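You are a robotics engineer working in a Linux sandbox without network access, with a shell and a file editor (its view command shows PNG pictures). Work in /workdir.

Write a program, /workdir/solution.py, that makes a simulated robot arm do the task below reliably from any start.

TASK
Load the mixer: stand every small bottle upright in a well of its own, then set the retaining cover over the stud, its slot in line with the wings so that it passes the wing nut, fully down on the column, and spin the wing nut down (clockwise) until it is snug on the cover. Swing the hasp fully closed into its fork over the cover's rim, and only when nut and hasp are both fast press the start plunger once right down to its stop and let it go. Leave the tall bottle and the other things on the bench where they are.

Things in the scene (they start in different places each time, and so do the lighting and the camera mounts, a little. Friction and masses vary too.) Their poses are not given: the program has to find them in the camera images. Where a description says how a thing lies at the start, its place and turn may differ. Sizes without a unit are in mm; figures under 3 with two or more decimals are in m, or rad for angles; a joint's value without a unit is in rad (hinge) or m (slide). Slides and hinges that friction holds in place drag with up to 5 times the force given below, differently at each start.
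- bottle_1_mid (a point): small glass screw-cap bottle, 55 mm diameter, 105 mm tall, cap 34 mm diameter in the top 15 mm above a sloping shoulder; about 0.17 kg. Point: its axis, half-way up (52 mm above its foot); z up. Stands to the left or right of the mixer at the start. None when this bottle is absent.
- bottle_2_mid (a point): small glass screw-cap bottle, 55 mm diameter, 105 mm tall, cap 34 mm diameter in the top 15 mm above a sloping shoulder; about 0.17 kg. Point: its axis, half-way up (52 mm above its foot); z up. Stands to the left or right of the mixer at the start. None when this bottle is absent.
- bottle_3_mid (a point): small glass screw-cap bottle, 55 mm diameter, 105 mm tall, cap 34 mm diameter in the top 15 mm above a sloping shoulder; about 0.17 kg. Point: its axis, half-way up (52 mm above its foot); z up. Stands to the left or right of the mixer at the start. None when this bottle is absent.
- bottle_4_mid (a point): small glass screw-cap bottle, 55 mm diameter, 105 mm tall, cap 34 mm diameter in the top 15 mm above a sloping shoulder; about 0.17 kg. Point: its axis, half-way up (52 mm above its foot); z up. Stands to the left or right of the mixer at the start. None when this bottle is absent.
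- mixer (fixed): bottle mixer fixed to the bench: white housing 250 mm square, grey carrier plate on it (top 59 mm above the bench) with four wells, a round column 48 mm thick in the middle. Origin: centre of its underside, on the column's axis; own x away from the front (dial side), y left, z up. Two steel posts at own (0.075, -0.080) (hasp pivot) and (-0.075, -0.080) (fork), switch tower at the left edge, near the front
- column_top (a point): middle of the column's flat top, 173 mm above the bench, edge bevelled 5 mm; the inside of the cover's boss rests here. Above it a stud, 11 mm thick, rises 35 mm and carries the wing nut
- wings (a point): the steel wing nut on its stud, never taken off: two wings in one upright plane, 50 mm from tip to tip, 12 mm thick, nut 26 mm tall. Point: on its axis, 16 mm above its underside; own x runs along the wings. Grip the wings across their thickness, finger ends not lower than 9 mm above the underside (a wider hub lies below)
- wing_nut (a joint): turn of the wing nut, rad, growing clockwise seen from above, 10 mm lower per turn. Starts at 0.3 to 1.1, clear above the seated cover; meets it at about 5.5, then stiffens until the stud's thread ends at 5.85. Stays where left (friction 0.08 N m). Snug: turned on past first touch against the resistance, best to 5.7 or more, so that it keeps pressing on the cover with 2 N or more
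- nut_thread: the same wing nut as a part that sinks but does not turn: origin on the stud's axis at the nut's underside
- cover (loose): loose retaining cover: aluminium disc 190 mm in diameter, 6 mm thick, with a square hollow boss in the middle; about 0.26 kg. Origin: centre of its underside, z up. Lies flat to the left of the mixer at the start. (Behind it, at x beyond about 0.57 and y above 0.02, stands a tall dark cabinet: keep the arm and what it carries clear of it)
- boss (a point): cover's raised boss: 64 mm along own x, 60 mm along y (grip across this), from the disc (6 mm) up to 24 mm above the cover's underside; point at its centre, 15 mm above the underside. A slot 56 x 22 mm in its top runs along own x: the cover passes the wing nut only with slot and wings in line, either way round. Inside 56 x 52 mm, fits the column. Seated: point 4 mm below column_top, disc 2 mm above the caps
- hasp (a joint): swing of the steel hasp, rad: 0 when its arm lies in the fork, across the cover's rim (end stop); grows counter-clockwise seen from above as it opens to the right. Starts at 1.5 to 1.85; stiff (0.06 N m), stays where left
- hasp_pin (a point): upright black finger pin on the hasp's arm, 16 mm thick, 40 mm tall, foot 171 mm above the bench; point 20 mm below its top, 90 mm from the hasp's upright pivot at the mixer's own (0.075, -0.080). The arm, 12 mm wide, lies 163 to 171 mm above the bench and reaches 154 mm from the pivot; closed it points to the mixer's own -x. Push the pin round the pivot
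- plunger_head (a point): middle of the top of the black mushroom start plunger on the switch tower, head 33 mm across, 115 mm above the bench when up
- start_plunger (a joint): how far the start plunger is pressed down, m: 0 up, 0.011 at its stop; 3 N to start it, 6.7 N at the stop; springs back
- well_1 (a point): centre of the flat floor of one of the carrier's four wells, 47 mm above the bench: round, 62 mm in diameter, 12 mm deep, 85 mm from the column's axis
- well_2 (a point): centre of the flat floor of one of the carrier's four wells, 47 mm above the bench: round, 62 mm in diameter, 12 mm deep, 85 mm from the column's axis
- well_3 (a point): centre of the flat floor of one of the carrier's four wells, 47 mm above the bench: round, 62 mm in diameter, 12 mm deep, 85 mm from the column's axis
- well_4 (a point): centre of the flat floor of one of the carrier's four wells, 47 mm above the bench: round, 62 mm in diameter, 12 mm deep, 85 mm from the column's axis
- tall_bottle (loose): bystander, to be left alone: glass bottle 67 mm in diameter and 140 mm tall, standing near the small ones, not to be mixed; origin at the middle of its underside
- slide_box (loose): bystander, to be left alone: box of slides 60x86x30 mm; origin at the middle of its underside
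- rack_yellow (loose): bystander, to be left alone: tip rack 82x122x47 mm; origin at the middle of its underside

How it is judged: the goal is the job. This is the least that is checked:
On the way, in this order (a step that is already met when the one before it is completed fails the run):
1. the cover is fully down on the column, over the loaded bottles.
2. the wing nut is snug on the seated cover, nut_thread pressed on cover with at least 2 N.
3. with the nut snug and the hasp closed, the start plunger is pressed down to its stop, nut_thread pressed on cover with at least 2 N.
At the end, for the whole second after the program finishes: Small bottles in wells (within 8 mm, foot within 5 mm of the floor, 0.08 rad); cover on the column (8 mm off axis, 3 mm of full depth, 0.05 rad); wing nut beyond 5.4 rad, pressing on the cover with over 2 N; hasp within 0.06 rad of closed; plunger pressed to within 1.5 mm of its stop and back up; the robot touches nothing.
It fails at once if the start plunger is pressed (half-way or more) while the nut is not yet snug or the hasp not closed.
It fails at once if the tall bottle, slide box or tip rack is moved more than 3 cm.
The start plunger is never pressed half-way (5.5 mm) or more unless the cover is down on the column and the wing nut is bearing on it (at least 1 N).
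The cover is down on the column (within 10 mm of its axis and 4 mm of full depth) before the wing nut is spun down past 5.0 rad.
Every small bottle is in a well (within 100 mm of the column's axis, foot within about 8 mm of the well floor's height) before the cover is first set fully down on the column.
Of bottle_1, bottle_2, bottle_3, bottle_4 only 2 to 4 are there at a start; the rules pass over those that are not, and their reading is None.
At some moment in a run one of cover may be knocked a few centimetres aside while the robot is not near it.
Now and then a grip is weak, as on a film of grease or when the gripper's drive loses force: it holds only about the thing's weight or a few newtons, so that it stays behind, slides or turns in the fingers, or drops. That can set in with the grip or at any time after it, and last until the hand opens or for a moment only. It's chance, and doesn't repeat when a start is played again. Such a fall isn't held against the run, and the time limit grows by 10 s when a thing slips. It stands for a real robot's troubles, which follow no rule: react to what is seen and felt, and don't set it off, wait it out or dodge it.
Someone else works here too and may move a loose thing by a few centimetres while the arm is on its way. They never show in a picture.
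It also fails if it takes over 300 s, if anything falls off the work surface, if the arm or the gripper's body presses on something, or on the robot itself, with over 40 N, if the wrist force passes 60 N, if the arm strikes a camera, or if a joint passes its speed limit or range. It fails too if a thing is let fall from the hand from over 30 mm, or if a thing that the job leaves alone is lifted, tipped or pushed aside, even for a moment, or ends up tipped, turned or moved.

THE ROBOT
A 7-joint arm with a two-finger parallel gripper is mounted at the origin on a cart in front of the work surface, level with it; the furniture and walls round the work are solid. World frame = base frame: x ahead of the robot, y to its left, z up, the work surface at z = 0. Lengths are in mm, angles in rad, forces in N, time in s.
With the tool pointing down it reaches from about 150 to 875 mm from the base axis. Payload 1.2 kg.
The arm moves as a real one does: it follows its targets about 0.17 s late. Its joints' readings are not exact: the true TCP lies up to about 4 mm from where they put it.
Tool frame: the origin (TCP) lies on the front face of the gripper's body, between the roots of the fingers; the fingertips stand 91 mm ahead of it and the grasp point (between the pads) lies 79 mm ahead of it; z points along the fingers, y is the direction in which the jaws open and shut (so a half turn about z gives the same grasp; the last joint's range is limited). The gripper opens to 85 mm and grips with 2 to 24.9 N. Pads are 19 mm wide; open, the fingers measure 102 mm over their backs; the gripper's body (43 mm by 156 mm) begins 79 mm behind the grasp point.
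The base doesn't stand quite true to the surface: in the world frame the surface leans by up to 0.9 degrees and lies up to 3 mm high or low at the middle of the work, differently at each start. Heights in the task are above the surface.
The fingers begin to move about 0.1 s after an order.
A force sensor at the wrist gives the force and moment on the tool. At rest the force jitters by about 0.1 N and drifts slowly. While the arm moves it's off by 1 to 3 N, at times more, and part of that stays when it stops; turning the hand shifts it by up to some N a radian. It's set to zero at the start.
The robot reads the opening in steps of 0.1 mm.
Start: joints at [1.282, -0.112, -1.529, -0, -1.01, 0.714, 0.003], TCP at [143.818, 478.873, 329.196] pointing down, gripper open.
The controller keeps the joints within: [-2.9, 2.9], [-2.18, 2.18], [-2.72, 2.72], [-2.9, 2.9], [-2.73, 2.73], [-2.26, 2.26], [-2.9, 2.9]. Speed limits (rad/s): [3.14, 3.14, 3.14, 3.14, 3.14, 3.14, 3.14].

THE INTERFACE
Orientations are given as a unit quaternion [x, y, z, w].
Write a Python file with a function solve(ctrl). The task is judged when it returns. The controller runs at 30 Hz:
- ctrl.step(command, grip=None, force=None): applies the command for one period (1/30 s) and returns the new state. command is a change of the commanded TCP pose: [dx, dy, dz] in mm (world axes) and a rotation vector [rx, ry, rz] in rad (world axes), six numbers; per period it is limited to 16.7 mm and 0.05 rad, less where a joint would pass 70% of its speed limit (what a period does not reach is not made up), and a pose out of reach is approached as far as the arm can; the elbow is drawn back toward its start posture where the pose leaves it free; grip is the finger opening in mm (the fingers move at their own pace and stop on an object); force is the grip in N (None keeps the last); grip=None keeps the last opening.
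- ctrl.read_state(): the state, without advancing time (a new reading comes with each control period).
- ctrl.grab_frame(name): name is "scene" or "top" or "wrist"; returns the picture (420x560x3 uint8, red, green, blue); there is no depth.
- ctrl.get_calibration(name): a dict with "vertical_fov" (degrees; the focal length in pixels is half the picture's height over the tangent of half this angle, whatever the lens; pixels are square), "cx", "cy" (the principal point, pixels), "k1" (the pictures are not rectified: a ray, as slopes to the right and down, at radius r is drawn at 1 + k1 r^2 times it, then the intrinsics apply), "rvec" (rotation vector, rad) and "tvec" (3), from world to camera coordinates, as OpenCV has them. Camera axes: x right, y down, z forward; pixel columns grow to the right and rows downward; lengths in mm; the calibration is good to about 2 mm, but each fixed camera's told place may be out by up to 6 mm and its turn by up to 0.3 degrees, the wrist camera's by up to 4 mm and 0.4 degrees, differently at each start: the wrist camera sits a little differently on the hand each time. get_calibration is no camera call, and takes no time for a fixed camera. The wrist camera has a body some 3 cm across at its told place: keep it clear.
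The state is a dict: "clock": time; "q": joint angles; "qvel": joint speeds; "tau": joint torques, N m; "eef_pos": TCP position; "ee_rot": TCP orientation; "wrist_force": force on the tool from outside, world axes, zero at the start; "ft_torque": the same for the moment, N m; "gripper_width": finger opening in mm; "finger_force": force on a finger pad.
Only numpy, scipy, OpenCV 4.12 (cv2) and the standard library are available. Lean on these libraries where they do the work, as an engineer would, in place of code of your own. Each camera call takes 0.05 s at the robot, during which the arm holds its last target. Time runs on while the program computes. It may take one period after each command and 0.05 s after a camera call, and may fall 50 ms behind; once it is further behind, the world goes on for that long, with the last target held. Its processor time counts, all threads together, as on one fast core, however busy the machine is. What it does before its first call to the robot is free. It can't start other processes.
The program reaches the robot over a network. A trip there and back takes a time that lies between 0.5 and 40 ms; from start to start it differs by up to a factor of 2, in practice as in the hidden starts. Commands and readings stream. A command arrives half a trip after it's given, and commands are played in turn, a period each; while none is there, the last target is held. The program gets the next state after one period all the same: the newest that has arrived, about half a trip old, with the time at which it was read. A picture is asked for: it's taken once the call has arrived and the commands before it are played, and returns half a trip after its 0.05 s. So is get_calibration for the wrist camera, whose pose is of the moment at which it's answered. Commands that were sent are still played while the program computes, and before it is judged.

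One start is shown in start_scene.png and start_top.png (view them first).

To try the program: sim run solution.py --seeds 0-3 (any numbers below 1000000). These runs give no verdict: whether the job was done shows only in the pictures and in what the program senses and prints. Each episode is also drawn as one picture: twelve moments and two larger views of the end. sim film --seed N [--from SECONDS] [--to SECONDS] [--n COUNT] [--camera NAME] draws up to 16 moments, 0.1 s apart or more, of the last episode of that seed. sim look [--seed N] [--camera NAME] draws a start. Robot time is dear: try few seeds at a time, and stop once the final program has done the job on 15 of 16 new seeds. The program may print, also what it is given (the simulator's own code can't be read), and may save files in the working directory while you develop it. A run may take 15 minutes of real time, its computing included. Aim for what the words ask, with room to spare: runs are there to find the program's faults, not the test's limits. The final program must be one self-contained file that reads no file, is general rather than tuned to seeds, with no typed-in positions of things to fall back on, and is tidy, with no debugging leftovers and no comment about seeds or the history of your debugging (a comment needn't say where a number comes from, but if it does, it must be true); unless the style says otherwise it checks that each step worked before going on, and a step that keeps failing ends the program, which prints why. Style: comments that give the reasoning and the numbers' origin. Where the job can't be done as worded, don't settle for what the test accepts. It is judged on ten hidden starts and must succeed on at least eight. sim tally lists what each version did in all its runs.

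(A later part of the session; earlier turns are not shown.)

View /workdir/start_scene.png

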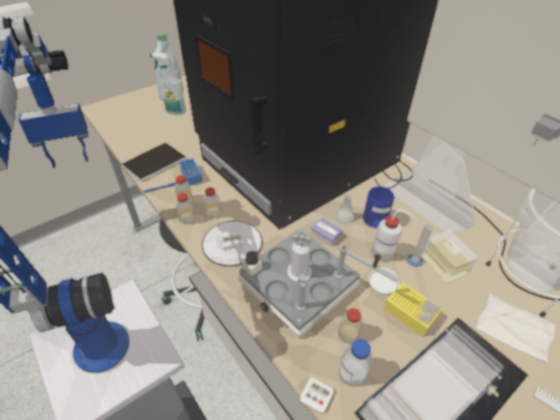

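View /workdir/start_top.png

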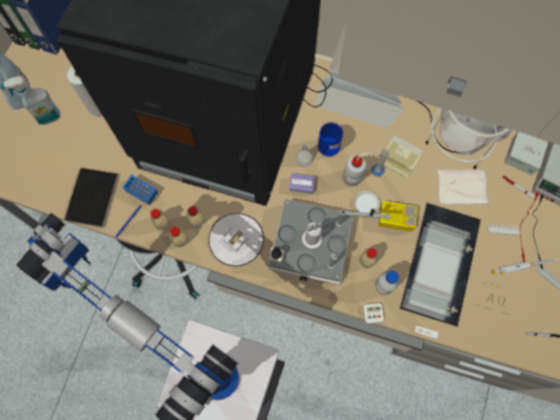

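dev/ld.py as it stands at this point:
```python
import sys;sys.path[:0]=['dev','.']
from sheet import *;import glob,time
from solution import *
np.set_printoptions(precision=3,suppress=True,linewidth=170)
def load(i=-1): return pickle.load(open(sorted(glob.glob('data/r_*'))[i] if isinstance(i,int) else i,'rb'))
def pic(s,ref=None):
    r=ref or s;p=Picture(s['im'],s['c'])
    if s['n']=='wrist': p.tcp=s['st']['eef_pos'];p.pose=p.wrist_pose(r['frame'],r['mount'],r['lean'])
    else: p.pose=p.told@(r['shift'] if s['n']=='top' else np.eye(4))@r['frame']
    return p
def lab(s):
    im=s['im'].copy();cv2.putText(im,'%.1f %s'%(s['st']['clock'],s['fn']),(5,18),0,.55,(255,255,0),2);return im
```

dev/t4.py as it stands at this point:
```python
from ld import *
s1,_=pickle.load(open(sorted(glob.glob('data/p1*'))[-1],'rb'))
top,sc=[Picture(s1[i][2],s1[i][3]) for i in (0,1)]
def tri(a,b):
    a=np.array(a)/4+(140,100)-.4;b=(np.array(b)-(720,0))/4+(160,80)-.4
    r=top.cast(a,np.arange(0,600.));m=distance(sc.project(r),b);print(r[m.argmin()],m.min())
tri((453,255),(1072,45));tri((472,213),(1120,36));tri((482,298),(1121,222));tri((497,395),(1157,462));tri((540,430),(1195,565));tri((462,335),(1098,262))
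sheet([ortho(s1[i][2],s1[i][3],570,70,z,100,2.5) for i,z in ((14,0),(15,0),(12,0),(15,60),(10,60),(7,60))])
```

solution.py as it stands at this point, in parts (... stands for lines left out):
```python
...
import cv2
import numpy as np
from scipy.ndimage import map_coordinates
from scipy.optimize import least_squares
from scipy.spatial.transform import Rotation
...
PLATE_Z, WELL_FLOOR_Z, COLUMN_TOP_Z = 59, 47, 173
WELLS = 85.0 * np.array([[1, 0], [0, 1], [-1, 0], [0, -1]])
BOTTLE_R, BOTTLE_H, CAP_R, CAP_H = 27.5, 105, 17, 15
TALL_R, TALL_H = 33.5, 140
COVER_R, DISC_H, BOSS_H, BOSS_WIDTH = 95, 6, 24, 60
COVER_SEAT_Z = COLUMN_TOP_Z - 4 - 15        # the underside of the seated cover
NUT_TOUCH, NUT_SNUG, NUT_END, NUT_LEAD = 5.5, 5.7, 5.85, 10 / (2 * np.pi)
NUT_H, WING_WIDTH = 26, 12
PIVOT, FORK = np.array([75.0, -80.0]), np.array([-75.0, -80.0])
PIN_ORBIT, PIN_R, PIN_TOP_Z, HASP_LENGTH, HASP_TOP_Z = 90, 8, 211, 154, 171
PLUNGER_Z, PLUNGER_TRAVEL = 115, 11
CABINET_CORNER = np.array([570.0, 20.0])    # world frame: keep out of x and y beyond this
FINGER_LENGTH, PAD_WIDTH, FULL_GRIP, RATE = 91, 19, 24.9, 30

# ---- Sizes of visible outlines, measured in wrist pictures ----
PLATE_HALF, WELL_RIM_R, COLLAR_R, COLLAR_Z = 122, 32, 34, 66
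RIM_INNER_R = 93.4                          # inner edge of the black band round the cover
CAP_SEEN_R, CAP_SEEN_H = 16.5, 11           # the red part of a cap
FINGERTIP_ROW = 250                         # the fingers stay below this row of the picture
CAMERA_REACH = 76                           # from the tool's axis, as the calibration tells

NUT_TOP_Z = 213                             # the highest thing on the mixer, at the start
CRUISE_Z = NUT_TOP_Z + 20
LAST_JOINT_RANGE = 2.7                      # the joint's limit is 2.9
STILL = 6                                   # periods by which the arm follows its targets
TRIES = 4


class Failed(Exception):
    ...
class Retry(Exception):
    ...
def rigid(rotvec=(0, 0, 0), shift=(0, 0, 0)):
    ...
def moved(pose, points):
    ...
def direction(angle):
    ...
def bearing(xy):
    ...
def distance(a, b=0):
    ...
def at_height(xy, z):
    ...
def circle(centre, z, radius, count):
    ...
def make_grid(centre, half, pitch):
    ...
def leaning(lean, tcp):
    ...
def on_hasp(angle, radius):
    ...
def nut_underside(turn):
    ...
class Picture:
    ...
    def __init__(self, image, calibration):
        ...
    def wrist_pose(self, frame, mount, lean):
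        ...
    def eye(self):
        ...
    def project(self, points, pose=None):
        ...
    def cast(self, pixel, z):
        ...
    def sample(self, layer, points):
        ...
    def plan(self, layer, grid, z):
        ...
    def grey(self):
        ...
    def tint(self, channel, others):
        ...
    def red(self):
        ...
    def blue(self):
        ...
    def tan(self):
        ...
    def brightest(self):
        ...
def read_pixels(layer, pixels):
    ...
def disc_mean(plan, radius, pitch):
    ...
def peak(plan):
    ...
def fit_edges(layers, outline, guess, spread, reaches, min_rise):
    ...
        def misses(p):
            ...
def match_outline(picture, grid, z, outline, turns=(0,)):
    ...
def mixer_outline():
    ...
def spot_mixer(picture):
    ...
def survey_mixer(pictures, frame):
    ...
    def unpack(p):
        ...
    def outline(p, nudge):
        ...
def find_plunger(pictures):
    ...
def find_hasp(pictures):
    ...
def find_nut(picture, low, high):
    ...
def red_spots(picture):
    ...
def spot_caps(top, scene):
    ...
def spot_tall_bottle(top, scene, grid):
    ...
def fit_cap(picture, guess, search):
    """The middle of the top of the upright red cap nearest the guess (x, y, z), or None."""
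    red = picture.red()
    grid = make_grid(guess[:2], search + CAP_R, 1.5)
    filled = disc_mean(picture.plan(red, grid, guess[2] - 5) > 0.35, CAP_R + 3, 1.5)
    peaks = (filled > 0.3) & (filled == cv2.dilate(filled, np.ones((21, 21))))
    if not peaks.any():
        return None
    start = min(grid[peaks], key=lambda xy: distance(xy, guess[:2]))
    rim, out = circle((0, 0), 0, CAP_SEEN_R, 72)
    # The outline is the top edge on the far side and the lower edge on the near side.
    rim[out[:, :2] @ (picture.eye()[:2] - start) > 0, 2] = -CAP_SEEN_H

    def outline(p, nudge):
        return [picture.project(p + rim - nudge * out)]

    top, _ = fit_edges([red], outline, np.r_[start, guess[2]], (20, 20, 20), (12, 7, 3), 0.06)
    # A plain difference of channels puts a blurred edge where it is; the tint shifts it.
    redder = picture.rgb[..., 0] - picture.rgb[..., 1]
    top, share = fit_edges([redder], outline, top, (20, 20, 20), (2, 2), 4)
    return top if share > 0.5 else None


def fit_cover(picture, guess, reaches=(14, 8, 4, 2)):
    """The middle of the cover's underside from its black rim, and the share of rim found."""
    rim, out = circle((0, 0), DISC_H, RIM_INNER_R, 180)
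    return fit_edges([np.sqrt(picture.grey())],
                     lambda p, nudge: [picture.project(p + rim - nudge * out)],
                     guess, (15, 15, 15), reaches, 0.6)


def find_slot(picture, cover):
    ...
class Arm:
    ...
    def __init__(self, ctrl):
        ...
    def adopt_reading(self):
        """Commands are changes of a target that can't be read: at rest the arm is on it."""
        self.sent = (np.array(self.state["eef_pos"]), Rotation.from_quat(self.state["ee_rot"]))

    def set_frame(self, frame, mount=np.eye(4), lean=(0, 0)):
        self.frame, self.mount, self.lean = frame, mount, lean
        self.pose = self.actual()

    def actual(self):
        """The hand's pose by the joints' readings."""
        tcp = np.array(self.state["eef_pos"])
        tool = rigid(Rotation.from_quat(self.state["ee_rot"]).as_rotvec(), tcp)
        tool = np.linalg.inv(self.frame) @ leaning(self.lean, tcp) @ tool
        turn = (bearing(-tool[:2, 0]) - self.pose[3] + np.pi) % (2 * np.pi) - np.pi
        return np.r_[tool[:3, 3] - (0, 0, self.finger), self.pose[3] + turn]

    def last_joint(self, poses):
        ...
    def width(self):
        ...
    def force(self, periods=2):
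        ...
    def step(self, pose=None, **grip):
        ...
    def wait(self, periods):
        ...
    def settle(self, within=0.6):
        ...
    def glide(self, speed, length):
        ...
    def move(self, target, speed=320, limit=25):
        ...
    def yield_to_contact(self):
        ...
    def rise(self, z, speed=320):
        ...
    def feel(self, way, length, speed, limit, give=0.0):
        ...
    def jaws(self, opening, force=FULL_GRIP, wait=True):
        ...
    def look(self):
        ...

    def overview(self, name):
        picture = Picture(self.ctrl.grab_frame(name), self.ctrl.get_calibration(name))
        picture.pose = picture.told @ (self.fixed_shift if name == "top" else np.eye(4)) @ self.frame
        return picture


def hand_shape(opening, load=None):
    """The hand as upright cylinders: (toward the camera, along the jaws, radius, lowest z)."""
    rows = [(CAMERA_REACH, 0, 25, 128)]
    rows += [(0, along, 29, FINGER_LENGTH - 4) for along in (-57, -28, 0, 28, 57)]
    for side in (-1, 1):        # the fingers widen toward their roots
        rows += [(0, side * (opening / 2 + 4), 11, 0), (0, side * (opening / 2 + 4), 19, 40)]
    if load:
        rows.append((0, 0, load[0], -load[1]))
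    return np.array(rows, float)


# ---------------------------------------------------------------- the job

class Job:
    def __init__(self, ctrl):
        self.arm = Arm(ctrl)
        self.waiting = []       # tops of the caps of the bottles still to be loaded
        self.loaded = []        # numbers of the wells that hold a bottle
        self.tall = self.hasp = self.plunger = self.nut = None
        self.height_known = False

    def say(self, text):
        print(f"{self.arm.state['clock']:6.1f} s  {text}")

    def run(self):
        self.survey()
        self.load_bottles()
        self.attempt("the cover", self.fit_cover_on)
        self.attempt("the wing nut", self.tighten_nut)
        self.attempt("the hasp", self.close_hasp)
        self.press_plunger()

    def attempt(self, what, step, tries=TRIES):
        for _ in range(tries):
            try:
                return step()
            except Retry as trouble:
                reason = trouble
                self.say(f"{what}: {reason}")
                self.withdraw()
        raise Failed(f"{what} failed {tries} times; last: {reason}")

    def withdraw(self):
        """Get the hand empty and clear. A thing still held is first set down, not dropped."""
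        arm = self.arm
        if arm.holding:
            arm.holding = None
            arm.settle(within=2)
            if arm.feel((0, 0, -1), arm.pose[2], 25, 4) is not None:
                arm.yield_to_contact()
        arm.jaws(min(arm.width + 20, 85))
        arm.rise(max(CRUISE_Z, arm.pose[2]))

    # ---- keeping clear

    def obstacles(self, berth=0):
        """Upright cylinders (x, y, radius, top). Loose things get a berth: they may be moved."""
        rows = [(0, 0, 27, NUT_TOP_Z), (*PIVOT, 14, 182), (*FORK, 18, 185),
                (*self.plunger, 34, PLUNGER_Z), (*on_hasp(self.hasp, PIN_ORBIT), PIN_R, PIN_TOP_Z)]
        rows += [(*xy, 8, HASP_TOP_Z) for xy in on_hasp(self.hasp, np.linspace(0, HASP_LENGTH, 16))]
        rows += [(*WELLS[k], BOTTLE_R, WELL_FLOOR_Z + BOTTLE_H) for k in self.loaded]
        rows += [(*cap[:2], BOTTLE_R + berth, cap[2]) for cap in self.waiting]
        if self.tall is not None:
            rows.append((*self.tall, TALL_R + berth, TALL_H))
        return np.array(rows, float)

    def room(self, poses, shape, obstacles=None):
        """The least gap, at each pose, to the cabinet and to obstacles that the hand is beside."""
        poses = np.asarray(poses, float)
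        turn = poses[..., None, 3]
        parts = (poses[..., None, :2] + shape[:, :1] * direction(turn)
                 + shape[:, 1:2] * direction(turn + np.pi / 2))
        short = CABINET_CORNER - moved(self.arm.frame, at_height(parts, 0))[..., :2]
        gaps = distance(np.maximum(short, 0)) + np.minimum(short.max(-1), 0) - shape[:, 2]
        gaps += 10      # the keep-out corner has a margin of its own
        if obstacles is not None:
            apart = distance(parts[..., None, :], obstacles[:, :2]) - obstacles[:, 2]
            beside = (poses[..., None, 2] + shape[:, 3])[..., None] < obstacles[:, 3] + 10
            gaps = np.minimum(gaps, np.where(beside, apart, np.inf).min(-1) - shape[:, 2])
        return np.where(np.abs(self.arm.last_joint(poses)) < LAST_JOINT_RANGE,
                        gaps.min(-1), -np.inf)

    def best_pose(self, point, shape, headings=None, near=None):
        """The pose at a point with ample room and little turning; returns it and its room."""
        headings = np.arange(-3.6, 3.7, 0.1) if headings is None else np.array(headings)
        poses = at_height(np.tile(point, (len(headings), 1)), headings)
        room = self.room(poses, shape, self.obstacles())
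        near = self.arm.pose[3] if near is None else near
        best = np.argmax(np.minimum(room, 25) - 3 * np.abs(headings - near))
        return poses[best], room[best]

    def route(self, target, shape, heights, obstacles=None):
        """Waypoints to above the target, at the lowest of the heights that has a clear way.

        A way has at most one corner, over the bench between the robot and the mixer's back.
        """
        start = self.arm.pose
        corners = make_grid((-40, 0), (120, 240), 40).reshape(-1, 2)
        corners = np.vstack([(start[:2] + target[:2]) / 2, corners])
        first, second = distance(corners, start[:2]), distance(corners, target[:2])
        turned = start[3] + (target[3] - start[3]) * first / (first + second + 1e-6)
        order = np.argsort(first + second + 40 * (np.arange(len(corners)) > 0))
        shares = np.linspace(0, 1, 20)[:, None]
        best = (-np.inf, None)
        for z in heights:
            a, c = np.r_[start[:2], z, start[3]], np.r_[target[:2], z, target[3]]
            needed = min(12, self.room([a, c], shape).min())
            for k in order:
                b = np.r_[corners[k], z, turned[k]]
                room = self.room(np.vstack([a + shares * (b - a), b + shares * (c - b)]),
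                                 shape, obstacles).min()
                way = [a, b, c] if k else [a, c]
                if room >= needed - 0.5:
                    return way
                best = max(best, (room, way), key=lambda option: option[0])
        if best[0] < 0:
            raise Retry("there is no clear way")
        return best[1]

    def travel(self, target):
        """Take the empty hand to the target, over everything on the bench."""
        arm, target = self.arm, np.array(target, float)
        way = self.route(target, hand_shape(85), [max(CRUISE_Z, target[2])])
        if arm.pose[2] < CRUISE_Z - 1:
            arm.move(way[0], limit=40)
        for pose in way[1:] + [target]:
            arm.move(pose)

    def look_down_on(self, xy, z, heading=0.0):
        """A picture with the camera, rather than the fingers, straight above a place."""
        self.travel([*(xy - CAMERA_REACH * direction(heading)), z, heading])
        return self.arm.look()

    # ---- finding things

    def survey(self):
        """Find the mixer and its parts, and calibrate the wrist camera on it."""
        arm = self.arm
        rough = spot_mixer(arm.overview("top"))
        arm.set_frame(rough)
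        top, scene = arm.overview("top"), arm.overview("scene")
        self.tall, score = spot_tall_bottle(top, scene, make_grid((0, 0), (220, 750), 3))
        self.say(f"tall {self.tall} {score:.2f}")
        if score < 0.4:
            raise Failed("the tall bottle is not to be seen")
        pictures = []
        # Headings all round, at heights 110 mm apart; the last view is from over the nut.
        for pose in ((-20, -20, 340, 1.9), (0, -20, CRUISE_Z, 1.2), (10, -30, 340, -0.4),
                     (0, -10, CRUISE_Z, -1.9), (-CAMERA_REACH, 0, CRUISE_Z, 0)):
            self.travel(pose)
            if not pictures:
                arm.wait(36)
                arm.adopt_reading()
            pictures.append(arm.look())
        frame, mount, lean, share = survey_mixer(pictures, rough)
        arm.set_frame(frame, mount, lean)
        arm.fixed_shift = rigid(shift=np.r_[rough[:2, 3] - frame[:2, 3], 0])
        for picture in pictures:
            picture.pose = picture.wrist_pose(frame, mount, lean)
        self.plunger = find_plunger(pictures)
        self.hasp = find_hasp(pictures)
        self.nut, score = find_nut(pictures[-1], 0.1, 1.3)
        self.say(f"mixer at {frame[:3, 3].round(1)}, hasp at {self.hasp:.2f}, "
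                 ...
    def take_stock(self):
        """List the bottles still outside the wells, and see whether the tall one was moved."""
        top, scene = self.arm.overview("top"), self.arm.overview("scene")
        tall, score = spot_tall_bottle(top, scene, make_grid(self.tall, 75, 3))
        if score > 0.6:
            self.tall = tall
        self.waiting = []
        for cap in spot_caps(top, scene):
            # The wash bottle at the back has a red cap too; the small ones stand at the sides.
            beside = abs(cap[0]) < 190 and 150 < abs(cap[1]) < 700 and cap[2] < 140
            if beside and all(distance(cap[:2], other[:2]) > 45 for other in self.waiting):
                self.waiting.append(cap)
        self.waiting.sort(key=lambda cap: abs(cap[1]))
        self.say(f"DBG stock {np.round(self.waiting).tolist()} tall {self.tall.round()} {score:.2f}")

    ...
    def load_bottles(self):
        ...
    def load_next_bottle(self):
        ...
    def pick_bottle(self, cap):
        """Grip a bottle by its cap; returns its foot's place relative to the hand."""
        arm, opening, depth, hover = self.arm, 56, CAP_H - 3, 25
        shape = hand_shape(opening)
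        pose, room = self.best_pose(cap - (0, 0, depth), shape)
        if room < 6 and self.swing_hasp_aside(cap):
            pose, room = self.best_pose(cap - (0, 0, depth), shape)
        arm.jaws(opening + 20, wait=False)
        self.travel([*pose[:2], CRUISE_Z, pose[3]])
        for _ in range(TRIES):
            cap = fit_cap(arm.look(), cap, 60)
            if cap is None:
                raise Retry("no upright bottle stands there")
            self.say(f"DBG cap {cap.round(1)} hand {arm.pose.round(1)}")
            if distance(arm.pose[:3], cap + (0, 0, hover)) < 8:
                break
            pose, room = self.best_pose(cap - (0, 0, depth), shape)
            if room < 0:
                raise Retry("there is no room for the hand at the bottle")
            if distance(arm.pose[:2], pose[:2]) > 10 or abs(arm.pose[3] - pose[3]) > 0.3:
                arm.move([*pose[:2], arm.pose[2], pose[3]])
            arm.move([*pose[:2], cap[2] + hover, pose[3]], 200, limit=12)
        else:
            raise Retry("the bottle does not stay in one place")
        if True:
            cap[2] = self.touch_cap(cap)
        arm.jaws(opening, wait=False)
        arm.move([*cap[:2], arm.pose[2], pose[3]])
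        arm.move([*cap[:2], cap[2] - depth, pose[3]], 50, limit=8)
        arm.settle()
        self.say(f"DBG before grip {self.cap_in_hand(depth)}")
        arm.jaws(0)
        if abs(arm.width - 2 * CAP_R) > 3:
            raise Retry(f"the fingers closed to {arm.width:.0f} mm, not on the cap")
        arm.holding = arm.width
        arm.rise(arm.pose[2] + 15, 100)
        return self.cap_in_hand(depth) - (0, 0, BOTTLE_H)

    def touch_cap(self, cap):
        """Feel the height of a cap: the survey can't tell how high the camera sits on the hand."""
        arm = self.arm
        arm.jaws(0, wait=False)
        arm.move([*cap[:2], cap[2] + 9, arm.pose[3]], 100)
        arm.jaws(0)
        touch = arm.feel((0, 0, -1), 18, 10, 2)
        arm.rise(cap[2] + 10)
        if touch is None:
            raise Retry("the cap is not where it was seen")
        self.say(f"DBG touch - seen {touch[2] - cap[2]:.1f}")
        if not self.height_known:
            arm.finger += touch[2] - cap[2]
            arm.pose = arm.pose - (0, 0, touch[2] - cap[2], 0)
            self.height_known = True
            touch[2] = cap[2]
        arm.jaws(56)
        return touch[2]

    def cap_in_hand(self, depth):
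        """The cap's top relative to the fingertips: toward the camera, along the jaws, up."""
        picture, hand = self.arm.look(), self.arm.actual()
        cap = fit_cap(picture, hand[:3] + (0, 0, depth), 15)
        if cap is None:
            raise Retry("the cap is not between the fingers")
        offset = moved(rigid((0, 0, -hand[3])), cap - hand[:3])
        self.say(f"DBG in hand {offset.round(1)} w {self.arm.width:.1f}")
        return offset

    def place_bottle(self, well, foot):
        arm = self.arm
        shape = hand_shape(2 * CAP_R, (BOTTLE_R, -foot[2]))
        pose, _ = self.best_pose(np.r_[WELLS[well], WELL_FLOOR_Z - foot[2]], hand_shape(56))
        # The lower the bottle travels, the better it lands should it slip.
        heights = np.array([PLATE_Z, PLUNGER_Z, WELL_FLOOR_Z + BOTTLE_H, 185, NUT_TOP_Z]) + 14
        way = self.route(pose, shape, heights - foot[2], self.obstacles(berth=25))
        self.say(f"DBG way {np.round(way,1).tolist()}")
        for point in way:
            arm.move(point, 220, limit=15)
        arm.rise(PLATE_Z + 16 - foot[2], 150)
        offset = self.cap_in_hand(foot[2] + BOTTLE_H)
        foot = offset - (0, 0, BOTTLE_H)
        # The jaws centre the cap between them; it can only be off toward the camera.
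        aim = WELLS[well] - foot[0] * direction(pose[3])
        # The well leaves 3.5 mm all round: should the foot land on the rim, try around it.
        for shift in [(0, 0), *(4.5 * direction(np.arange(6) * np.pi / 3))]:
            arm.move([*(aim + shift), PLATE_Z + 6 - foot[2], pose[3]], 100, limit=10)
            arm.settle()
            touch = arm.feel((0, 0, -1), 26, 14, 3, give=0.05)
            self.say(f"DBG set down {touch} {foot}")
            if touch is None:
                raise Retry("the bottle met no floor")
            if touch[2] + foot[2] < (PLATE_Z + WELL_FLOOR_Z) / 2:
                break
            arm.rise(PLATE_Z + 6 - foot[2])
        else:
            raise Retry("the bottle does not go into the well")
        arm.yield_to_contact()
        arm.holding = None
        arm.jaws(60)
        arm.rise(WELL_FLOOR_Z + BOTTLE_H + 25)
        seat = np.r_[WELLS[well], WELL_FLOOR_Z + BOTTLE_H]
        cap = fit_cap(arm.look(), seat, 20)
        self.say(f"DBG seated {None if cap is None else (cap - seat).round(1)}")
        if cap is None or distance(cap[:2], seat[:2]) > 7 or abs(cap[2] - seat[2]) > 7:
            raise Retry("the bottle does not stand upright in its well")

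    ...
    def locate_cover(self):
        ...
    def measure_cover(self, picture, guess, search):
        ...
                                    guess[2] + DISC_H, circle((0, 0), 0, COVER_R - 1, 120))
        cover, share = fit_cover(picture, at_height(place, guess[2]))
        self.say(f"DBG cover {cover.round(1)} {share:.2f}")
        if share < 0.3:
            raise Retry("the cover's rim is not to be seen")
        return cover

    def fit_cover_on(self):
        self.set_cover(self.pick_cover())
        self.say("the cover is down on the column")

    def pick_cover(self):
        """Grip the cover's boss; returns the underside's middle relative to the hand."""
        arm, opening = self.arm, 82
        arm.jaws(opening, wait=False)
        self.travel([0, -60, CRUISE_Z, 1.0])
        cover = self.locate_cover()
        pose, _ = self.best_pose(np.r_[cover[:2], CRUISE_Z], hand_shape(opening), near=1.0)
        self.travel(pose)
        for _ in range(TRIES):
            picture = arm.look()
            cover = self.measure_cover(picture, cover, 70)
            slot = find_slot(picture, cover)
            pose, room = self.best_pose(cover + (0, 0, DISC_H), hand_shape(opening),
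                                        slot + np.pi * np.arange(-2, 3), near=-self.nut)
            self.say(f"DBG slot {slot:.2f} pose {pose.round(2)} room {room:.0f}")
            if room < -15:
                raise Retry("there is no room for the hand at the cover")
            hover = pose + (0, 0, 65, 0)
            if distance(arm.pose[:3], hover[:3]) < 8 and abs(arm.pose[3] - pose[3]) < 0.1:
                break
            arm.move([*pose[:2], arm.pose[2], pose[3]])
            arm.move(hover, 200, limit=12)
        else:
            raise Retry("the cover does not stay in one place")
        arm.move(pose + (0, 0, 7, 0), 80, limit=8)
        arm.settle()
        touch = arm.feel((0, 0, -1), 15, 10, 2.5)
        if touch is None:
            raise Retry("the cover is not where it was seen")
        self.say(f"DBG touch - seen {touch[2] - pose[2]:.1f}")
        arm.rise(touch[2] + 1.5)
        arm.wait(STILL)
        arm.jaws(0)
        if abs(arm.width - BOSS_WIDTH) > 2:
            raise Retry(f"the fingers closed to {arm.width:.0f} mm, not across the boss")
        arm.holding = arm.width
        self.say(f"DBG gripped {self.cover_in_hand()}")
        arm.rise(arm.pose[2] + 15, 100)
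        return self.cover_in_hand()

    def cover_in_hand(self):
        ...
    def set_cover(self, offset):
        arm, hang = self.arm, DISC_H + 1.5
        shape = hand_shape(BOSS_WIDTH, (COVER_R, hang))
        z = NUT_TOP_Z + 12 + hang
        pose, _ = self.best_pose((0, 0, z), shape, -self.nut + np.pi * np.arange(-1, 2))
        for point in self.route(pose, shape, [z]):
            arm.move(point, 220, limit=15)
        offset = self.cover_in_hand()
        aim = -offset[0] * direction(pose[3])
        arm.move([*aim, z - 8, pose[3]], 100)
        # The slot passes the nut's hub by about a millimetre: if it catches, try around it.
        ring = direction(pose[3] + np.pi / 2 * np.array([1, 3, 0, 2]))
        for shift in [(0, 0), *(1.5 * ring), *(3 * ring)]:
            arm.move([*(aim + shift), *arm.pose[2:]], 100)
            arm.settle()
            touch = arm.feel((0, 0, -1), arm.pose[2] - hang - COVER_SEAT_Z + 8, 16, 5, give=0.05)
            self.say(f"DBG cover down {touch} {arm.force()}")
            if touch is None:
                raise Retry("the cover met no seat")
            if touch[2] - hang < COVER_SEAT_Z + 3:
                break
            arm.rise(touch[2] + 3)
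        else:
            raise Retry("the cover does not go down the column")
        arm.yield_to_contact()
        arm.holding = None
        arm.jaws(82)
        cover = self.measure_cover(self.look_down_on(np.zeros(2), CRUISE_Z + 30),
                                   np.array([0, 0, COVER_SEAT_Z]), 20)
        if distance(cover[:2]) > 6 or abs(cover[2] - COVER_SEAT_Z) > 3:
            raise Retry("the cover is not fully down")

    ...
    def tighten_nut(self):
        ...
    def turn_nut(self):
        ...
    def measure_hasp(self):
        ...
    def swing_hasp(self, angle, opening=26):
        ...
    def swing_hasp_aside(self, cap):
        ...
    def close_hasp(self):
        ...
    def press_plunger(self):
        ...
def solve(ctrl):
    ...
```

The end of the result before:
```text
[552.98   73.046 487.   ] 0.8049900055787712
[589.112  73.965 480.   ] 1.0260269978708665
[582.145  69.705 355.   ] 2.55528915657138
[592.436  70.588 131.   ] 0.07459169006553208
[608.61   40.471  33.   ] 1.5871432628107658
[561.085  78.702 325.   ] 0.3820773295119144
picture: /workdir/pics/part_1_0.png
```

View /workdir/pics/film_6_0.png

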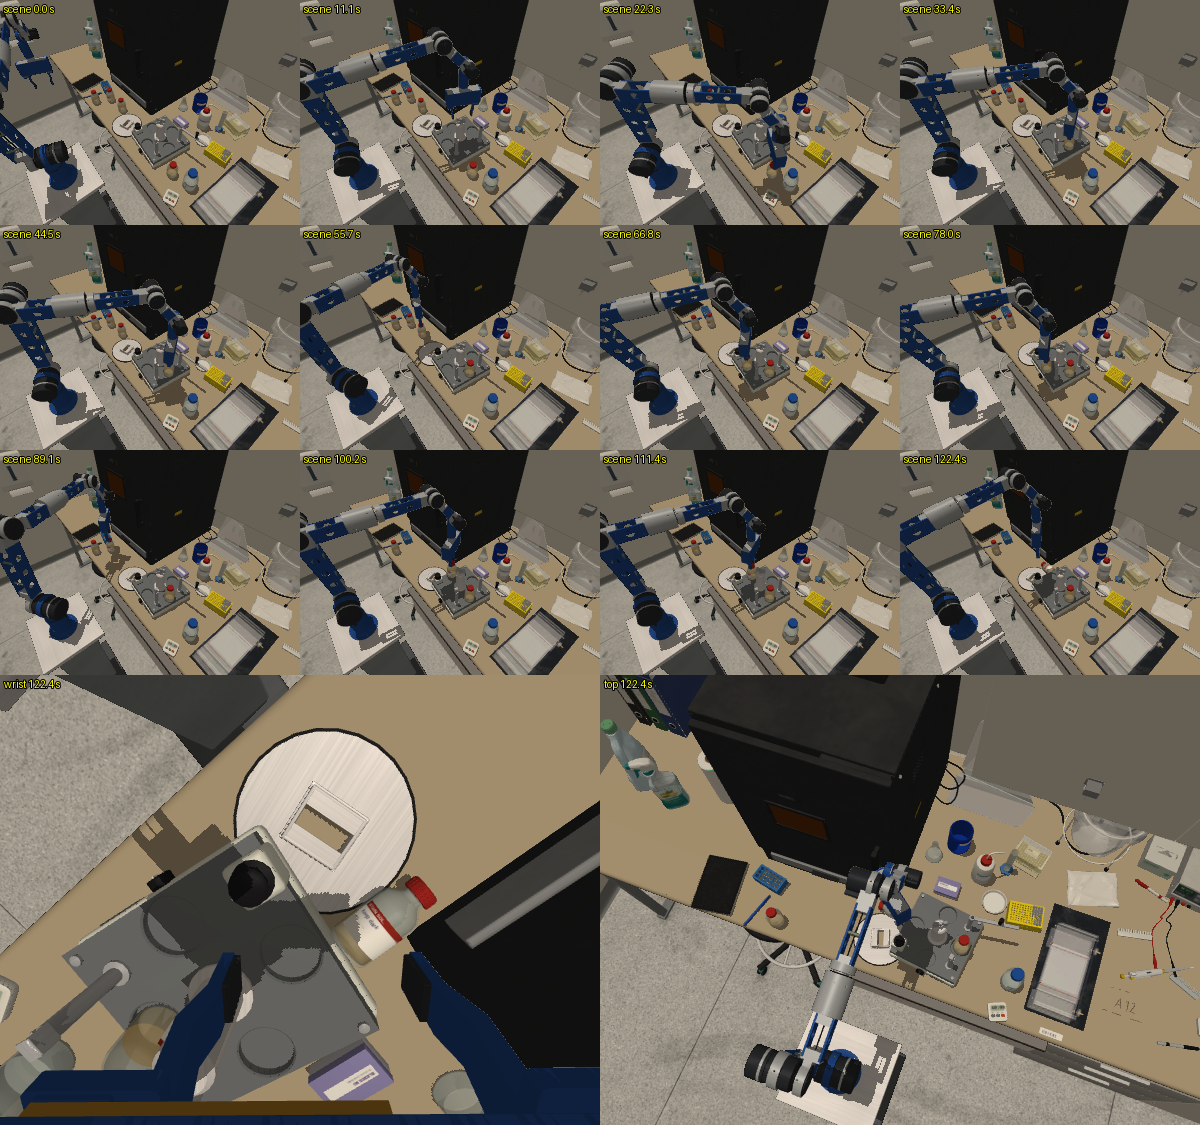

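```bash
cd /workdir; cat > dev/t4.py <<'E'
from ld import *
sh,log=load()
ims=[]
for s in sh[-2:]:
    p=Picture(s['im'],s['c']);tcp=s['st']['eef_pos'];az=bearing(tcp);print(tcp)
    x0,y0=(200,110) if s['n']=='top' else (200,10)
    im=cv2.convertScaleAbs(cv2.resize(s['im'][y0:y0+160,x0:x0+160],None,fx=5,fy=5,interpolation=cv2.INTER_CUBIC),alpha=1.5)
    for r,t,z in [(0,0,z) for z in range(0,301,50)]+[(0,-t,200) for t in (50,100)]+[(-100,t,320) for t in (-50,0,50,100)]:
        q=(p.project(tcp+moved(rigid((0,0,az)),(r,t,z)))-(x0,y0)+.4)*5;q=tuple(q.astype(int));cv2.circle(im,q,3,(255,0,0),-1);cv2.putText(im,'%d,%d,%d'%(r,t,z),q,0,.4,(0,255,0))
    ims.append(im)
sheet(ims,2)
# wrist geometry by fitting a planar chain to logged joints
Q=np.array([l[2]['q'] for l in log]);E=np.array([l[2]['eef_pos'] for l in log])
a=np.c_[Q[:,1],Q[:,1]-Q[:,2],Q[:,1]-Q[:,2]-Q[:,4]];print(np.ptp(Q[:,1]-Q[:,2]-Q[:,4]+Q[:,5]),(Q[:,1]-Q[:,2]-Q[:,4]+Q[:,5]).mean())
A=np.c_[np.exp(1j*a),np.ones(len(a))];y=E[:,2]+1j*np.hypot(E[:,0],E[:,1]);c=np.linalg.lstsq(A,y,rcond=None)[0];print(c,np.abs(A@c-y).max(),a[-60])
E
python3 dev/t4.py
```

View /workdir/pics/z.png

```text
[539.236 -71.137 314.335]
[539.236 -71.137 314.335]
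0.03756857083767873 3.137622104429042
[354.261 -6.291j 471.548-28.889j 153.662+34.129j  15.927 +9.705j] 4.862992458387963 [0.014 1.592 2.513]
```

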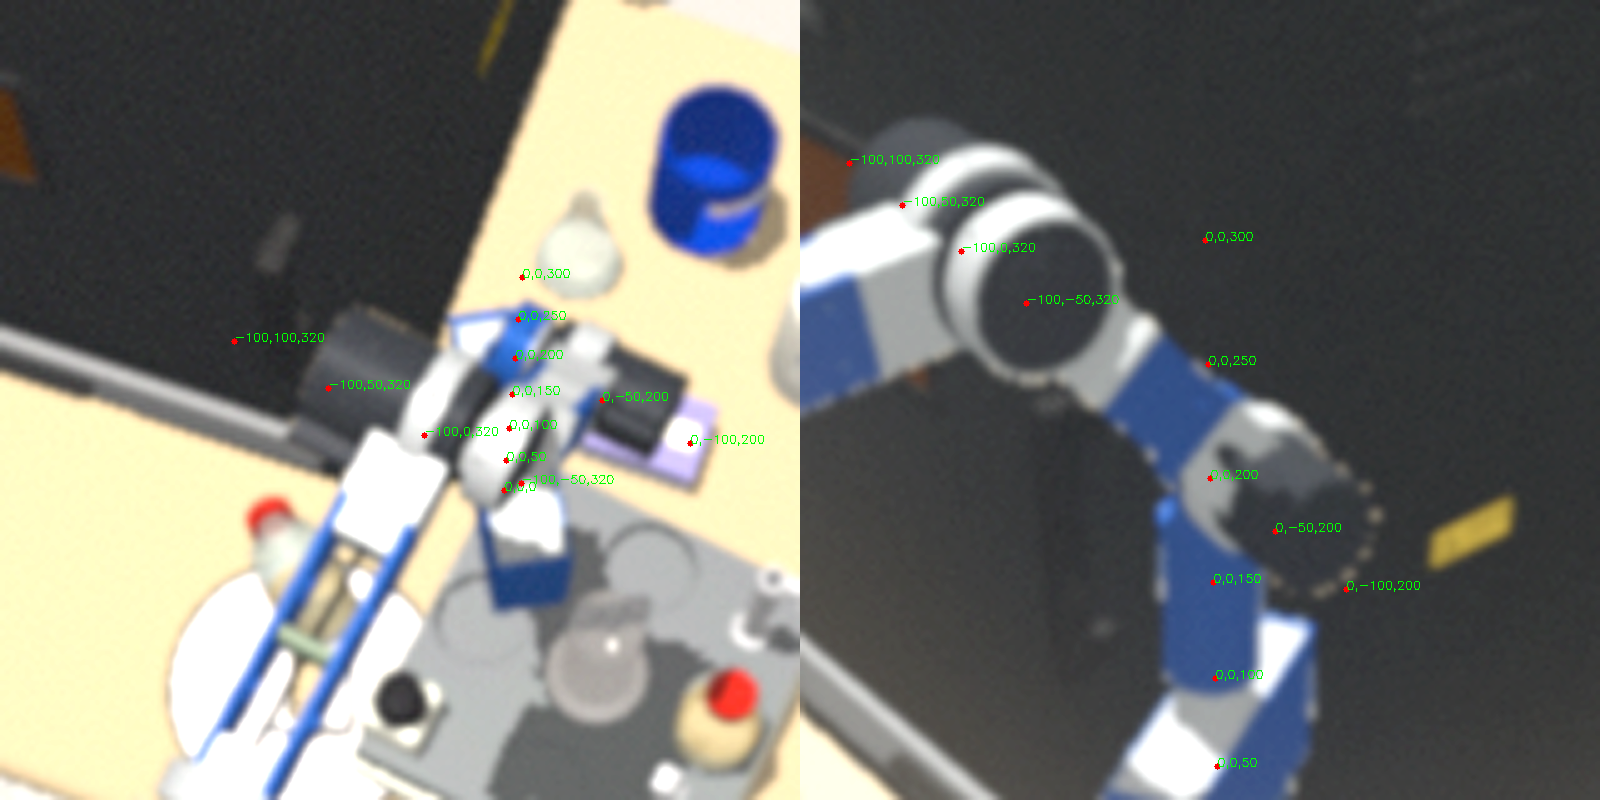

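```bash
cd /workdir; python3 - <<'E'
import re
s=open('solution.py').read()
def rep(a,b):
    global s
    assert s.count(a)==1,(s.count(a),a); s=s.replace(a,b)
def between(a,b,new):
    global s
    i=s.index(a);j=s.index(b,i);s=s[:i]+new+s[j:]
rep('''CABINET_CORNER = np.array([570.0, 20.0])    # world frame: keep out of x and y beyond this
''','')
rep('122, 32, 34, 66','120, 32.2, 33.8, 65')
rep('''NUT_TOP_Z = 213 ''','''# The cabinet, in the world frame, triangulated with the fixed cameras. With the gap that is
# kept, its corner makes the task's keep-out zone; the door's handle juts out beyond that zone.
CABINET_CORNER = np.array([587.0, 37.0])
HANDLE, HANDLE_R, HANDLE_SPAN = np.array([558.0, 74.0]), 14, (315, 495)
GAP = 17

NUT_TOP_Z = 213 ''')
between('def hand_shape','# ---------------------------------------------------------------- the job','''def hand_shape(opening, load=None):
    """The hand as upright cylinders: (toward the camera, along the jaws, radius, bottom, top).

    Heights count from the fingertips. A load is (radius, how far it hangs below them).
    """
    rows = [(CAMERA_REACH, 0, 22, 130, 176)]
    rows += [(0, along, 28, FINGER_LENGTH - 4, 190) for along in (-59, -30, 0, 30, 59)]
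    for side in (-1, 1):        # the fingers widen toward their roots
        along = side * (opening / 2 + 4)
        rows += [(0, along, 11, 0, 40), (0, along, 19, 40, FINGER_LENGTH)]
    if load:
        rows.append((0, 0, load[0], -load[1], 20))
    return np.array(rows, float)


# The wrist doesn't turn with the hand, and a motor sticks out 80 mm to the arm's right.
WRIST_SHAPE = np.array([(0, 0, 35, 190, 340), (0, -30, 32, 275, 340), (0, -58, 32, 275, 340)])


def place_shape(shape, xy, turn):
    """Where a shape's cylinders stand when it is at xy, turned so."""
    turn = turn[..., None]
    return (xy[..., None, :] + shape[:, :1] * direction(turn)
            + shape[:, 1:2] * direction(turn + np.pi / 2))


def cabinet_gap(shape, tips, turn):
    """The least gap between the cabinet and a shape, at poses given in the world frame."""
    parts = place_shape(shape, tips[..., :2], turn)
    short = CABINET_CORNER - parts
    to_wall = distance(np.maximum(short, 0)) + np.minimum(short.max(-1), 0) - shape[:, 2]
    z = tips[..., 2:]
    above_or_below = np.maximum(z + shape[:, 3] - HANDLE_SPAN[1], HANDLE_SPAN[0] - z - shape[:, 4])
    to_handle = np.maximum(distance(parts, HANDLE) - HANDLE_R - shape[:, 2], above_or_below)
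    return np.minimum(to_wall, to_handle).min(-1)


''')
between('    def withdraw','    # ---- keeping clear','''    def withdraw(self):
        """Get the hand empty and clear. A thing still held is put back where it was taken."""
        arm = self.arm
        if arm.holding:
            pose, shape = self.taken_from
            try:
                self.follow(self.route(pose + (0, 0, 20, 0), shape, [CRUISE_Z + shape[-1, 4] - shape[-1, 3] - 20]), 200)
                arm.settle()
                arm.feel((0, 0, -1), 26, 14, 3)
                arm.yield_to_contact()
            except Retry as trouble:
                if arm.holding:
                    raise Failed(f"the thing in the hand can't be put back: {trouble}")
            arm.holding = None
        arm.jaws(min(max(arm.width + 20, 56), 85))
        self.follow(self.climb(arm.pose, max(CRUISE_Z, arm.pose[2]), hand_shape(arm.width)))

''')
between('    def room(','    def look_down_on','''    def room(self, poses, shape, obstacles=None):
        """The least gap, at each pose, to the cabinet and to obstacles that the hand is beside."""
        poses, frame = np.asarray(poses, float), self.arm.frame
        tips = moved(frame, poses[..., :3])
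        room = np.minimum(cabinet_gap(shape, tips, poses[..., 3] + bearing(frame[:2, 0])),
                          cabinet_gap(WRIST_SHAPE, tips, bearing(tips)))
        for x, y, radius, top in () if obstacles is None else obstacles:
            low = shape[poses[..., 2].min() + shape[:, 3] < top + 10]
            if len(low):
                gaps = distance(place_shape(low, poses[..., :2], poses[..., 3]), (x, y))
                gaps = np.where(poses[..., 2:3] + low[:, 3] < top + 10, gaps - low[:, 2], np.inf)
                room = np.minimum(room, gaps.min(-1) - radius)
        return np.where(np.abs(self.arm.last_joint(poses)) < LAST_JOINT_RANGE, room, -np.inf)

    def best_pose(self, point, shape, headings=None, near=None):
        """The pose at a point with ample room and little turning; returns it and its room.

        Room straight above it counts too, though less: the hand has to get there.
        """
        headings = np.arange(-3.6, 3.7, 0.1) if headings is None else np.array(headings)
        poses = at_height(np.tile(point, (len(headings), 1)), headings)
        room = self.room(poses, shape, self.obstacles())
        overhead = self.room(at_height(at_height(poses[:, :2], CRUISE_Z), headings), shape)
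        near = self.arm.pose[3] if near is None else near
        best = np.argmax(np.minimum(room, 25) + np.clip(overhead, -20, 25) / 2
                         - 2 * np.abs(headings - near))
        return poses[best], room[best]

    def pick_way(self, ways, shape, obstacles, needed):
        """The first of the ways (each a row of waypoints) with enough room, else the roomiest."""
        ways = np.asarray(ways, float)
        shares = np.linspace(0, 1, 20)[:, None]
        poses = ways[:, :-1, None] + shares * np.diff(ways, axis=1)[:, :, None]
        room = self.room(poses, shape, obstacles).min((1, 2))
        best = np.argmax(np.minimum(room, needed))
        return list(ways[best]), room[best]

    def climb(self, pose, z, shape):
        """Waypoints from a pose up to height z: straight up, or out from under the handle."""
        needed = min(GAP, self.room(pose, shape)) - 1
        way, room = self.pick_way([[pose, [*pose[:2], z, pose[3]]]], shape, None, needed)
        if room < needed:
            under = max(pose[2], HANDLE_SPAN[0] - 190 - GAP)
            dodges = sorted(((-back, 0, 0, turn) for back in (0, 15, 30, 45, 60)
                             for turn in (0, -0.4, 0.4, -0.8, 0.8)), key=lambda d: abs(d[3]) * 30 - d[0])
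            low, high = np.r_[pose[:2], under, pose[3]], np.r_[pose[:2], z, pose[3]]
            dodge, more = self.pick_way([[low, low + d, high + d] for d in np.array(dodges)], shape,
                                        self.obstacles(), needed)
            if more > room:
                way, room = [pose, *dodge], more
        if room < 0:
            raise Retry("the cabinet is in the way")
        return way

    def route(self, target, shape, heights, obstacles=None):
        """Waypoints to the target, crossing at the lowest of the heights that has a clear way.

        The crossing has at most one corner, over the bench, and the hand may do its turning
        before the corner, after it, or all along.
        """
        options = []
        for z in heights:
            up, down = self.climb(self.arm.pose, z, shape), self.climb(target, z, shape)[::-1]
            a, c = up[-1], down[0]
            needed = min(GAP, self.room([a, c], shape).min()) - 1
            way, room = self.pick_way([[a, c]], shape, obstacles, needed)
            if room < needed:
                corners = make_grid((-60, 0), (120, 280), 40).reshape(-1, 2)
                first, second = distance(corners, a[:2]), distance(corners, c[:2])
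                ways = [[a, [*corners[k], z, a[3] + share * (c[3] - a[3])], c]
                        for k in np.argsort(first + second)[:50]
                        for share in (first[k] / (first[k] + second[k]), 0, 1)]
                way, room = self.pick_way(ways, shape, obstacles, needed)
            options.append((room, up[1:] + way[1:] + down[1:]))
            if room >= needed:
                return options[-1][1]
        room, way = max(options, key=lambda option: option[0])
        if room < 4:
            raise Retry("there is no clear way")
        return way

    def follow(self, way, speed=320):
        for pose in way:
            self.arm.move(pose, speed)

    def travel(self, target):
        """Take the empty hand to the target, over everything on the bench."""
        target = np.array(target, float)
        height = max(CRUISE_Z, min(target[2], self.arm.pose[2]))
        self.follow(self.route(target, hand_shape(85), [height]))

''')
rep('''            beside = abs(cap[0]) < 190 and''','''            ahead = moved(self.arm.frame, cap)[0] - self.arm.frame[0, 3]
            beside = abs(ahead) < 210 and''')
rep('''        self.tall = self.hasp = self.plunger = self.nut = None
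''','''        self.tall = self.hasp = self.plunger = self.nut = None
        self.taken_from = None  # where the thing in the hand was gripped, and the loaded shape
''')
rep('''        if True:
            cap[2] = self.touch_cap(cap)
''','''        if not self.height_known:
            self.touch_cap(cap)
''')
between('        if not self.height_known:\n            arm.finger','    def cap_in_hand','''        arm.correct_height(touch[2] - cap[2])
        self.height_known = True
        arm.jaws(56)

''')
rep('''    def actual(self):''','''    def correct_height(self, excess):
        """A touch showed that the fingertips' height was reckoned too high by this much."""
        self.finger += excess
        self.pose = self.pose - (0, 0, excess, 0)

    def actual(self):''')
rep('''        self.say(f"DBG before grip {self.cap_in_hand(depth)}")
''','')
rep('''        arm.holding = arm.width
        arm.rise(arm.pose[2] + 15, 100)
        return self.cap''','''        arm.holding = arm.width
        self.taken_from = arm.pose, hand_shape(2 * CAP_R, (BOTTLE_R, BOTTLE_H - depth))
        arm.rise(arm.pose[2] + 15, 100)
        return self.cap''')
rep('''        arm.holding = arm.width
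        self.say(f"DBG gripped''','''        arm.holding = arm.width
        self.taken_from = arm.pose, hand_shape(BOSS_WIDTH, (COVER_R, DISC_H + 1.5))
        self.say(f"DBG gripped''')
rep('''        way = self.route(pose, shape, heights - foot[2], self.obstacles(berth=25))
''','''        pose[2] = PLATE_Z + 14 - foot[2]
        way = self.route(pose, shape, heights - foot[2], self.obstacles(berth=25))
''')
rep('''        for point in way:
            arm.move(point, 220, limit=15)
        arm.rise(PLATE_Z + 16 - foot[2], 150)
''','''        self.follow(way, 220)
''')
rep('''        for point in self.route(pose, shape, [z]):
            arm.move(point, 220, limit=15)
''','''        self.follow(self.route(pose, shape, [z]), 220)
''')
between('        pose, _ = self.best_pose(np.r_[cover[:2], CRUISE_Z]','        for _ in range(TRIES):','''        self.look_down_on(cover[:2] - (25, 0), CRUISE_Z, 0.0)
''')
rep('''            arm.move([*pose[:2], arm.pose[2], pose[3]])
            arm.move(hover, 200, limit=12)
''','''            if arm.pose[2] < CRUISE_Z - 1:
                arm.move(hover)
            else:
                self.travel(hover)
''')
rep('''        arm.yield_to_contact()
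        arm.holding = None
        arm.jaws(82)
''','''        arm.yield_to_contact()
        arm.correct_height(touch[2] - hang - COVER_SEAT_Z)
        arm.holding = None
        arm.jaws(82)
''')
rep("touch[2] - hang < COVER_SEAT_Z + 3","touch[2] - hang < COVER_SEAT_Z + 4.5")
between('    rim, out = circle((0, 0), 0, CAP_SEEN_R, 72)','def fit_cover','''    rim, out = circle((0, 0), 0, CAP_SEEN_R, 72)
    # The outline is the top edge on the far side and the lower edge on the near side. How much
    # of the dim side wall shows depends on the light, so that depth is fitted too.
    lower = np.outer(out[:, :2] @ (picture.eye()[:2] - start) > 0, (0, 0, -1))

    def outline(p, nudge):
        return [picture.project(p[:3] + rim + p[3] * lower - nudge * out)]

    spread = (20, 20, 20, 2)
    fit, _ = fit_edges([red], outline, [*start, guess[2], CAP_SEEN_H], spread, (12, 7, 3), 0.06)
    # A plain difference of channels puts a blurred edge where it is; the tint shifts it.
    redder = picture.rgb[..., 0] - 1.2 * picture.rgb[..., 1]
    fit, share = fit_edges([redder], outline, fit, spread, (2, 2), 4)
    return fit[:3] if share > 0.5 else None


''')
open('solution.py','w').write(s)
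E
cat > dev/t5.py <<'E'
from ld import *
import solution as S
sh,log=load()
for R in (16.5,17):
  S.CAP_SEEN_R=R;print(R)
  for s in sh:
    if s['n']=='wrist' and ('pick_b' in s['fn'] or 'cap_in' in s['fn']):
        p=pic(s);h=s['pose'];g=h[:3]+(0,0,12) if 'cap_in' in s['fn'] else np.r_[h[:2],110]
        c=fit_cap(p,g,30)
        if 'cap_in' in s['fn']:
            tool=np.linalg.inv(s['frame'])@np.r_[s['st']['eef_pos'],1];c=moved(rigid((0,0,-h[3])),c-tool[:3]+(0,0,s['finger']))
        print(s['fn'],c)
E
python3 dev/t5.py
```

```text
16.5
pick_bottle/load_next_bottle [ -54.374 -196.495  111.574]
pick_bottle/load_next_bottle [ -54.267 -196.14   111.142]
cap_in_hand/pick_bottle [ 0.917  0.262 13.25 ]
cap_in_hand/pick_bottle [ 0.597  0.138 12.895]
cap_in_hand/place_bottle [ 0.665  0.218 13.345]
pick_bottle/load_next_bottle [-71.97  359.347 113.245]
pick_bottle/load_next_bottle [-72.878 359.545 113.479]
cap_in_hand/pick_bottle [ 1.357  0.075 13.282]
cap_in_hand/pick_bottle [ 0.002 -0.013 11.77 ]
cap_in_hand/place_bottle [ 0.087  0.173 12.235]
pick_bottle/load_next_bottle [-96.197 498.808 112.875]
pick_bottle/load_next_bottle [-97.641 499.52  115.014]
cap_in_hand/pick_bottle [ 1.021  0.2   12.938]
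cap_in_hand/pick_bottle [ 0.68   0.038 12.598]
cap_in_hand/place_bottle [ 0.818 -0.018 13.133]
17
pick_bottle/load_next_bottle [ -56.611 -195.897  103.36 ]
pick_bottle/load_next_bottle [ -56.526 -195.524  105.868]
cap_in_hand/pick_bottle [-1.466 -0.089  9.015]
cap_in_hand/pick_bottle [-1.737 -0.189  8.73 ]
cap_in_hand/place_bottle [-1.687 -0.114  9.176]
pick_bottle/load_next_bottle [-69.714 358.8   105.071]
pick_bottle/load_next_bottle [-70.657 359.107 108.386]
cap_in_hand/pick_bottle [-0.959 -0.258  9.132]
cap_in_hand/pick_bottle [-2.381 -0.353  7.519]
cap_in_hand/place_bottle [-2.261 -0.167  8.069]
pick_bottle/load_next_bottle [-94.048 498.116 104.772]
pick_bottle/load_next_bottle [-95.525 498.623 109.874]
cap_in_hand/pick_bottle [-1.34  -0.14   8.715]
cap_in_hand/pick_bottle [-1.696 -0.315  8.363]
cap_in_hand/place_bottle [-1.599 -0.374  8.859]
```

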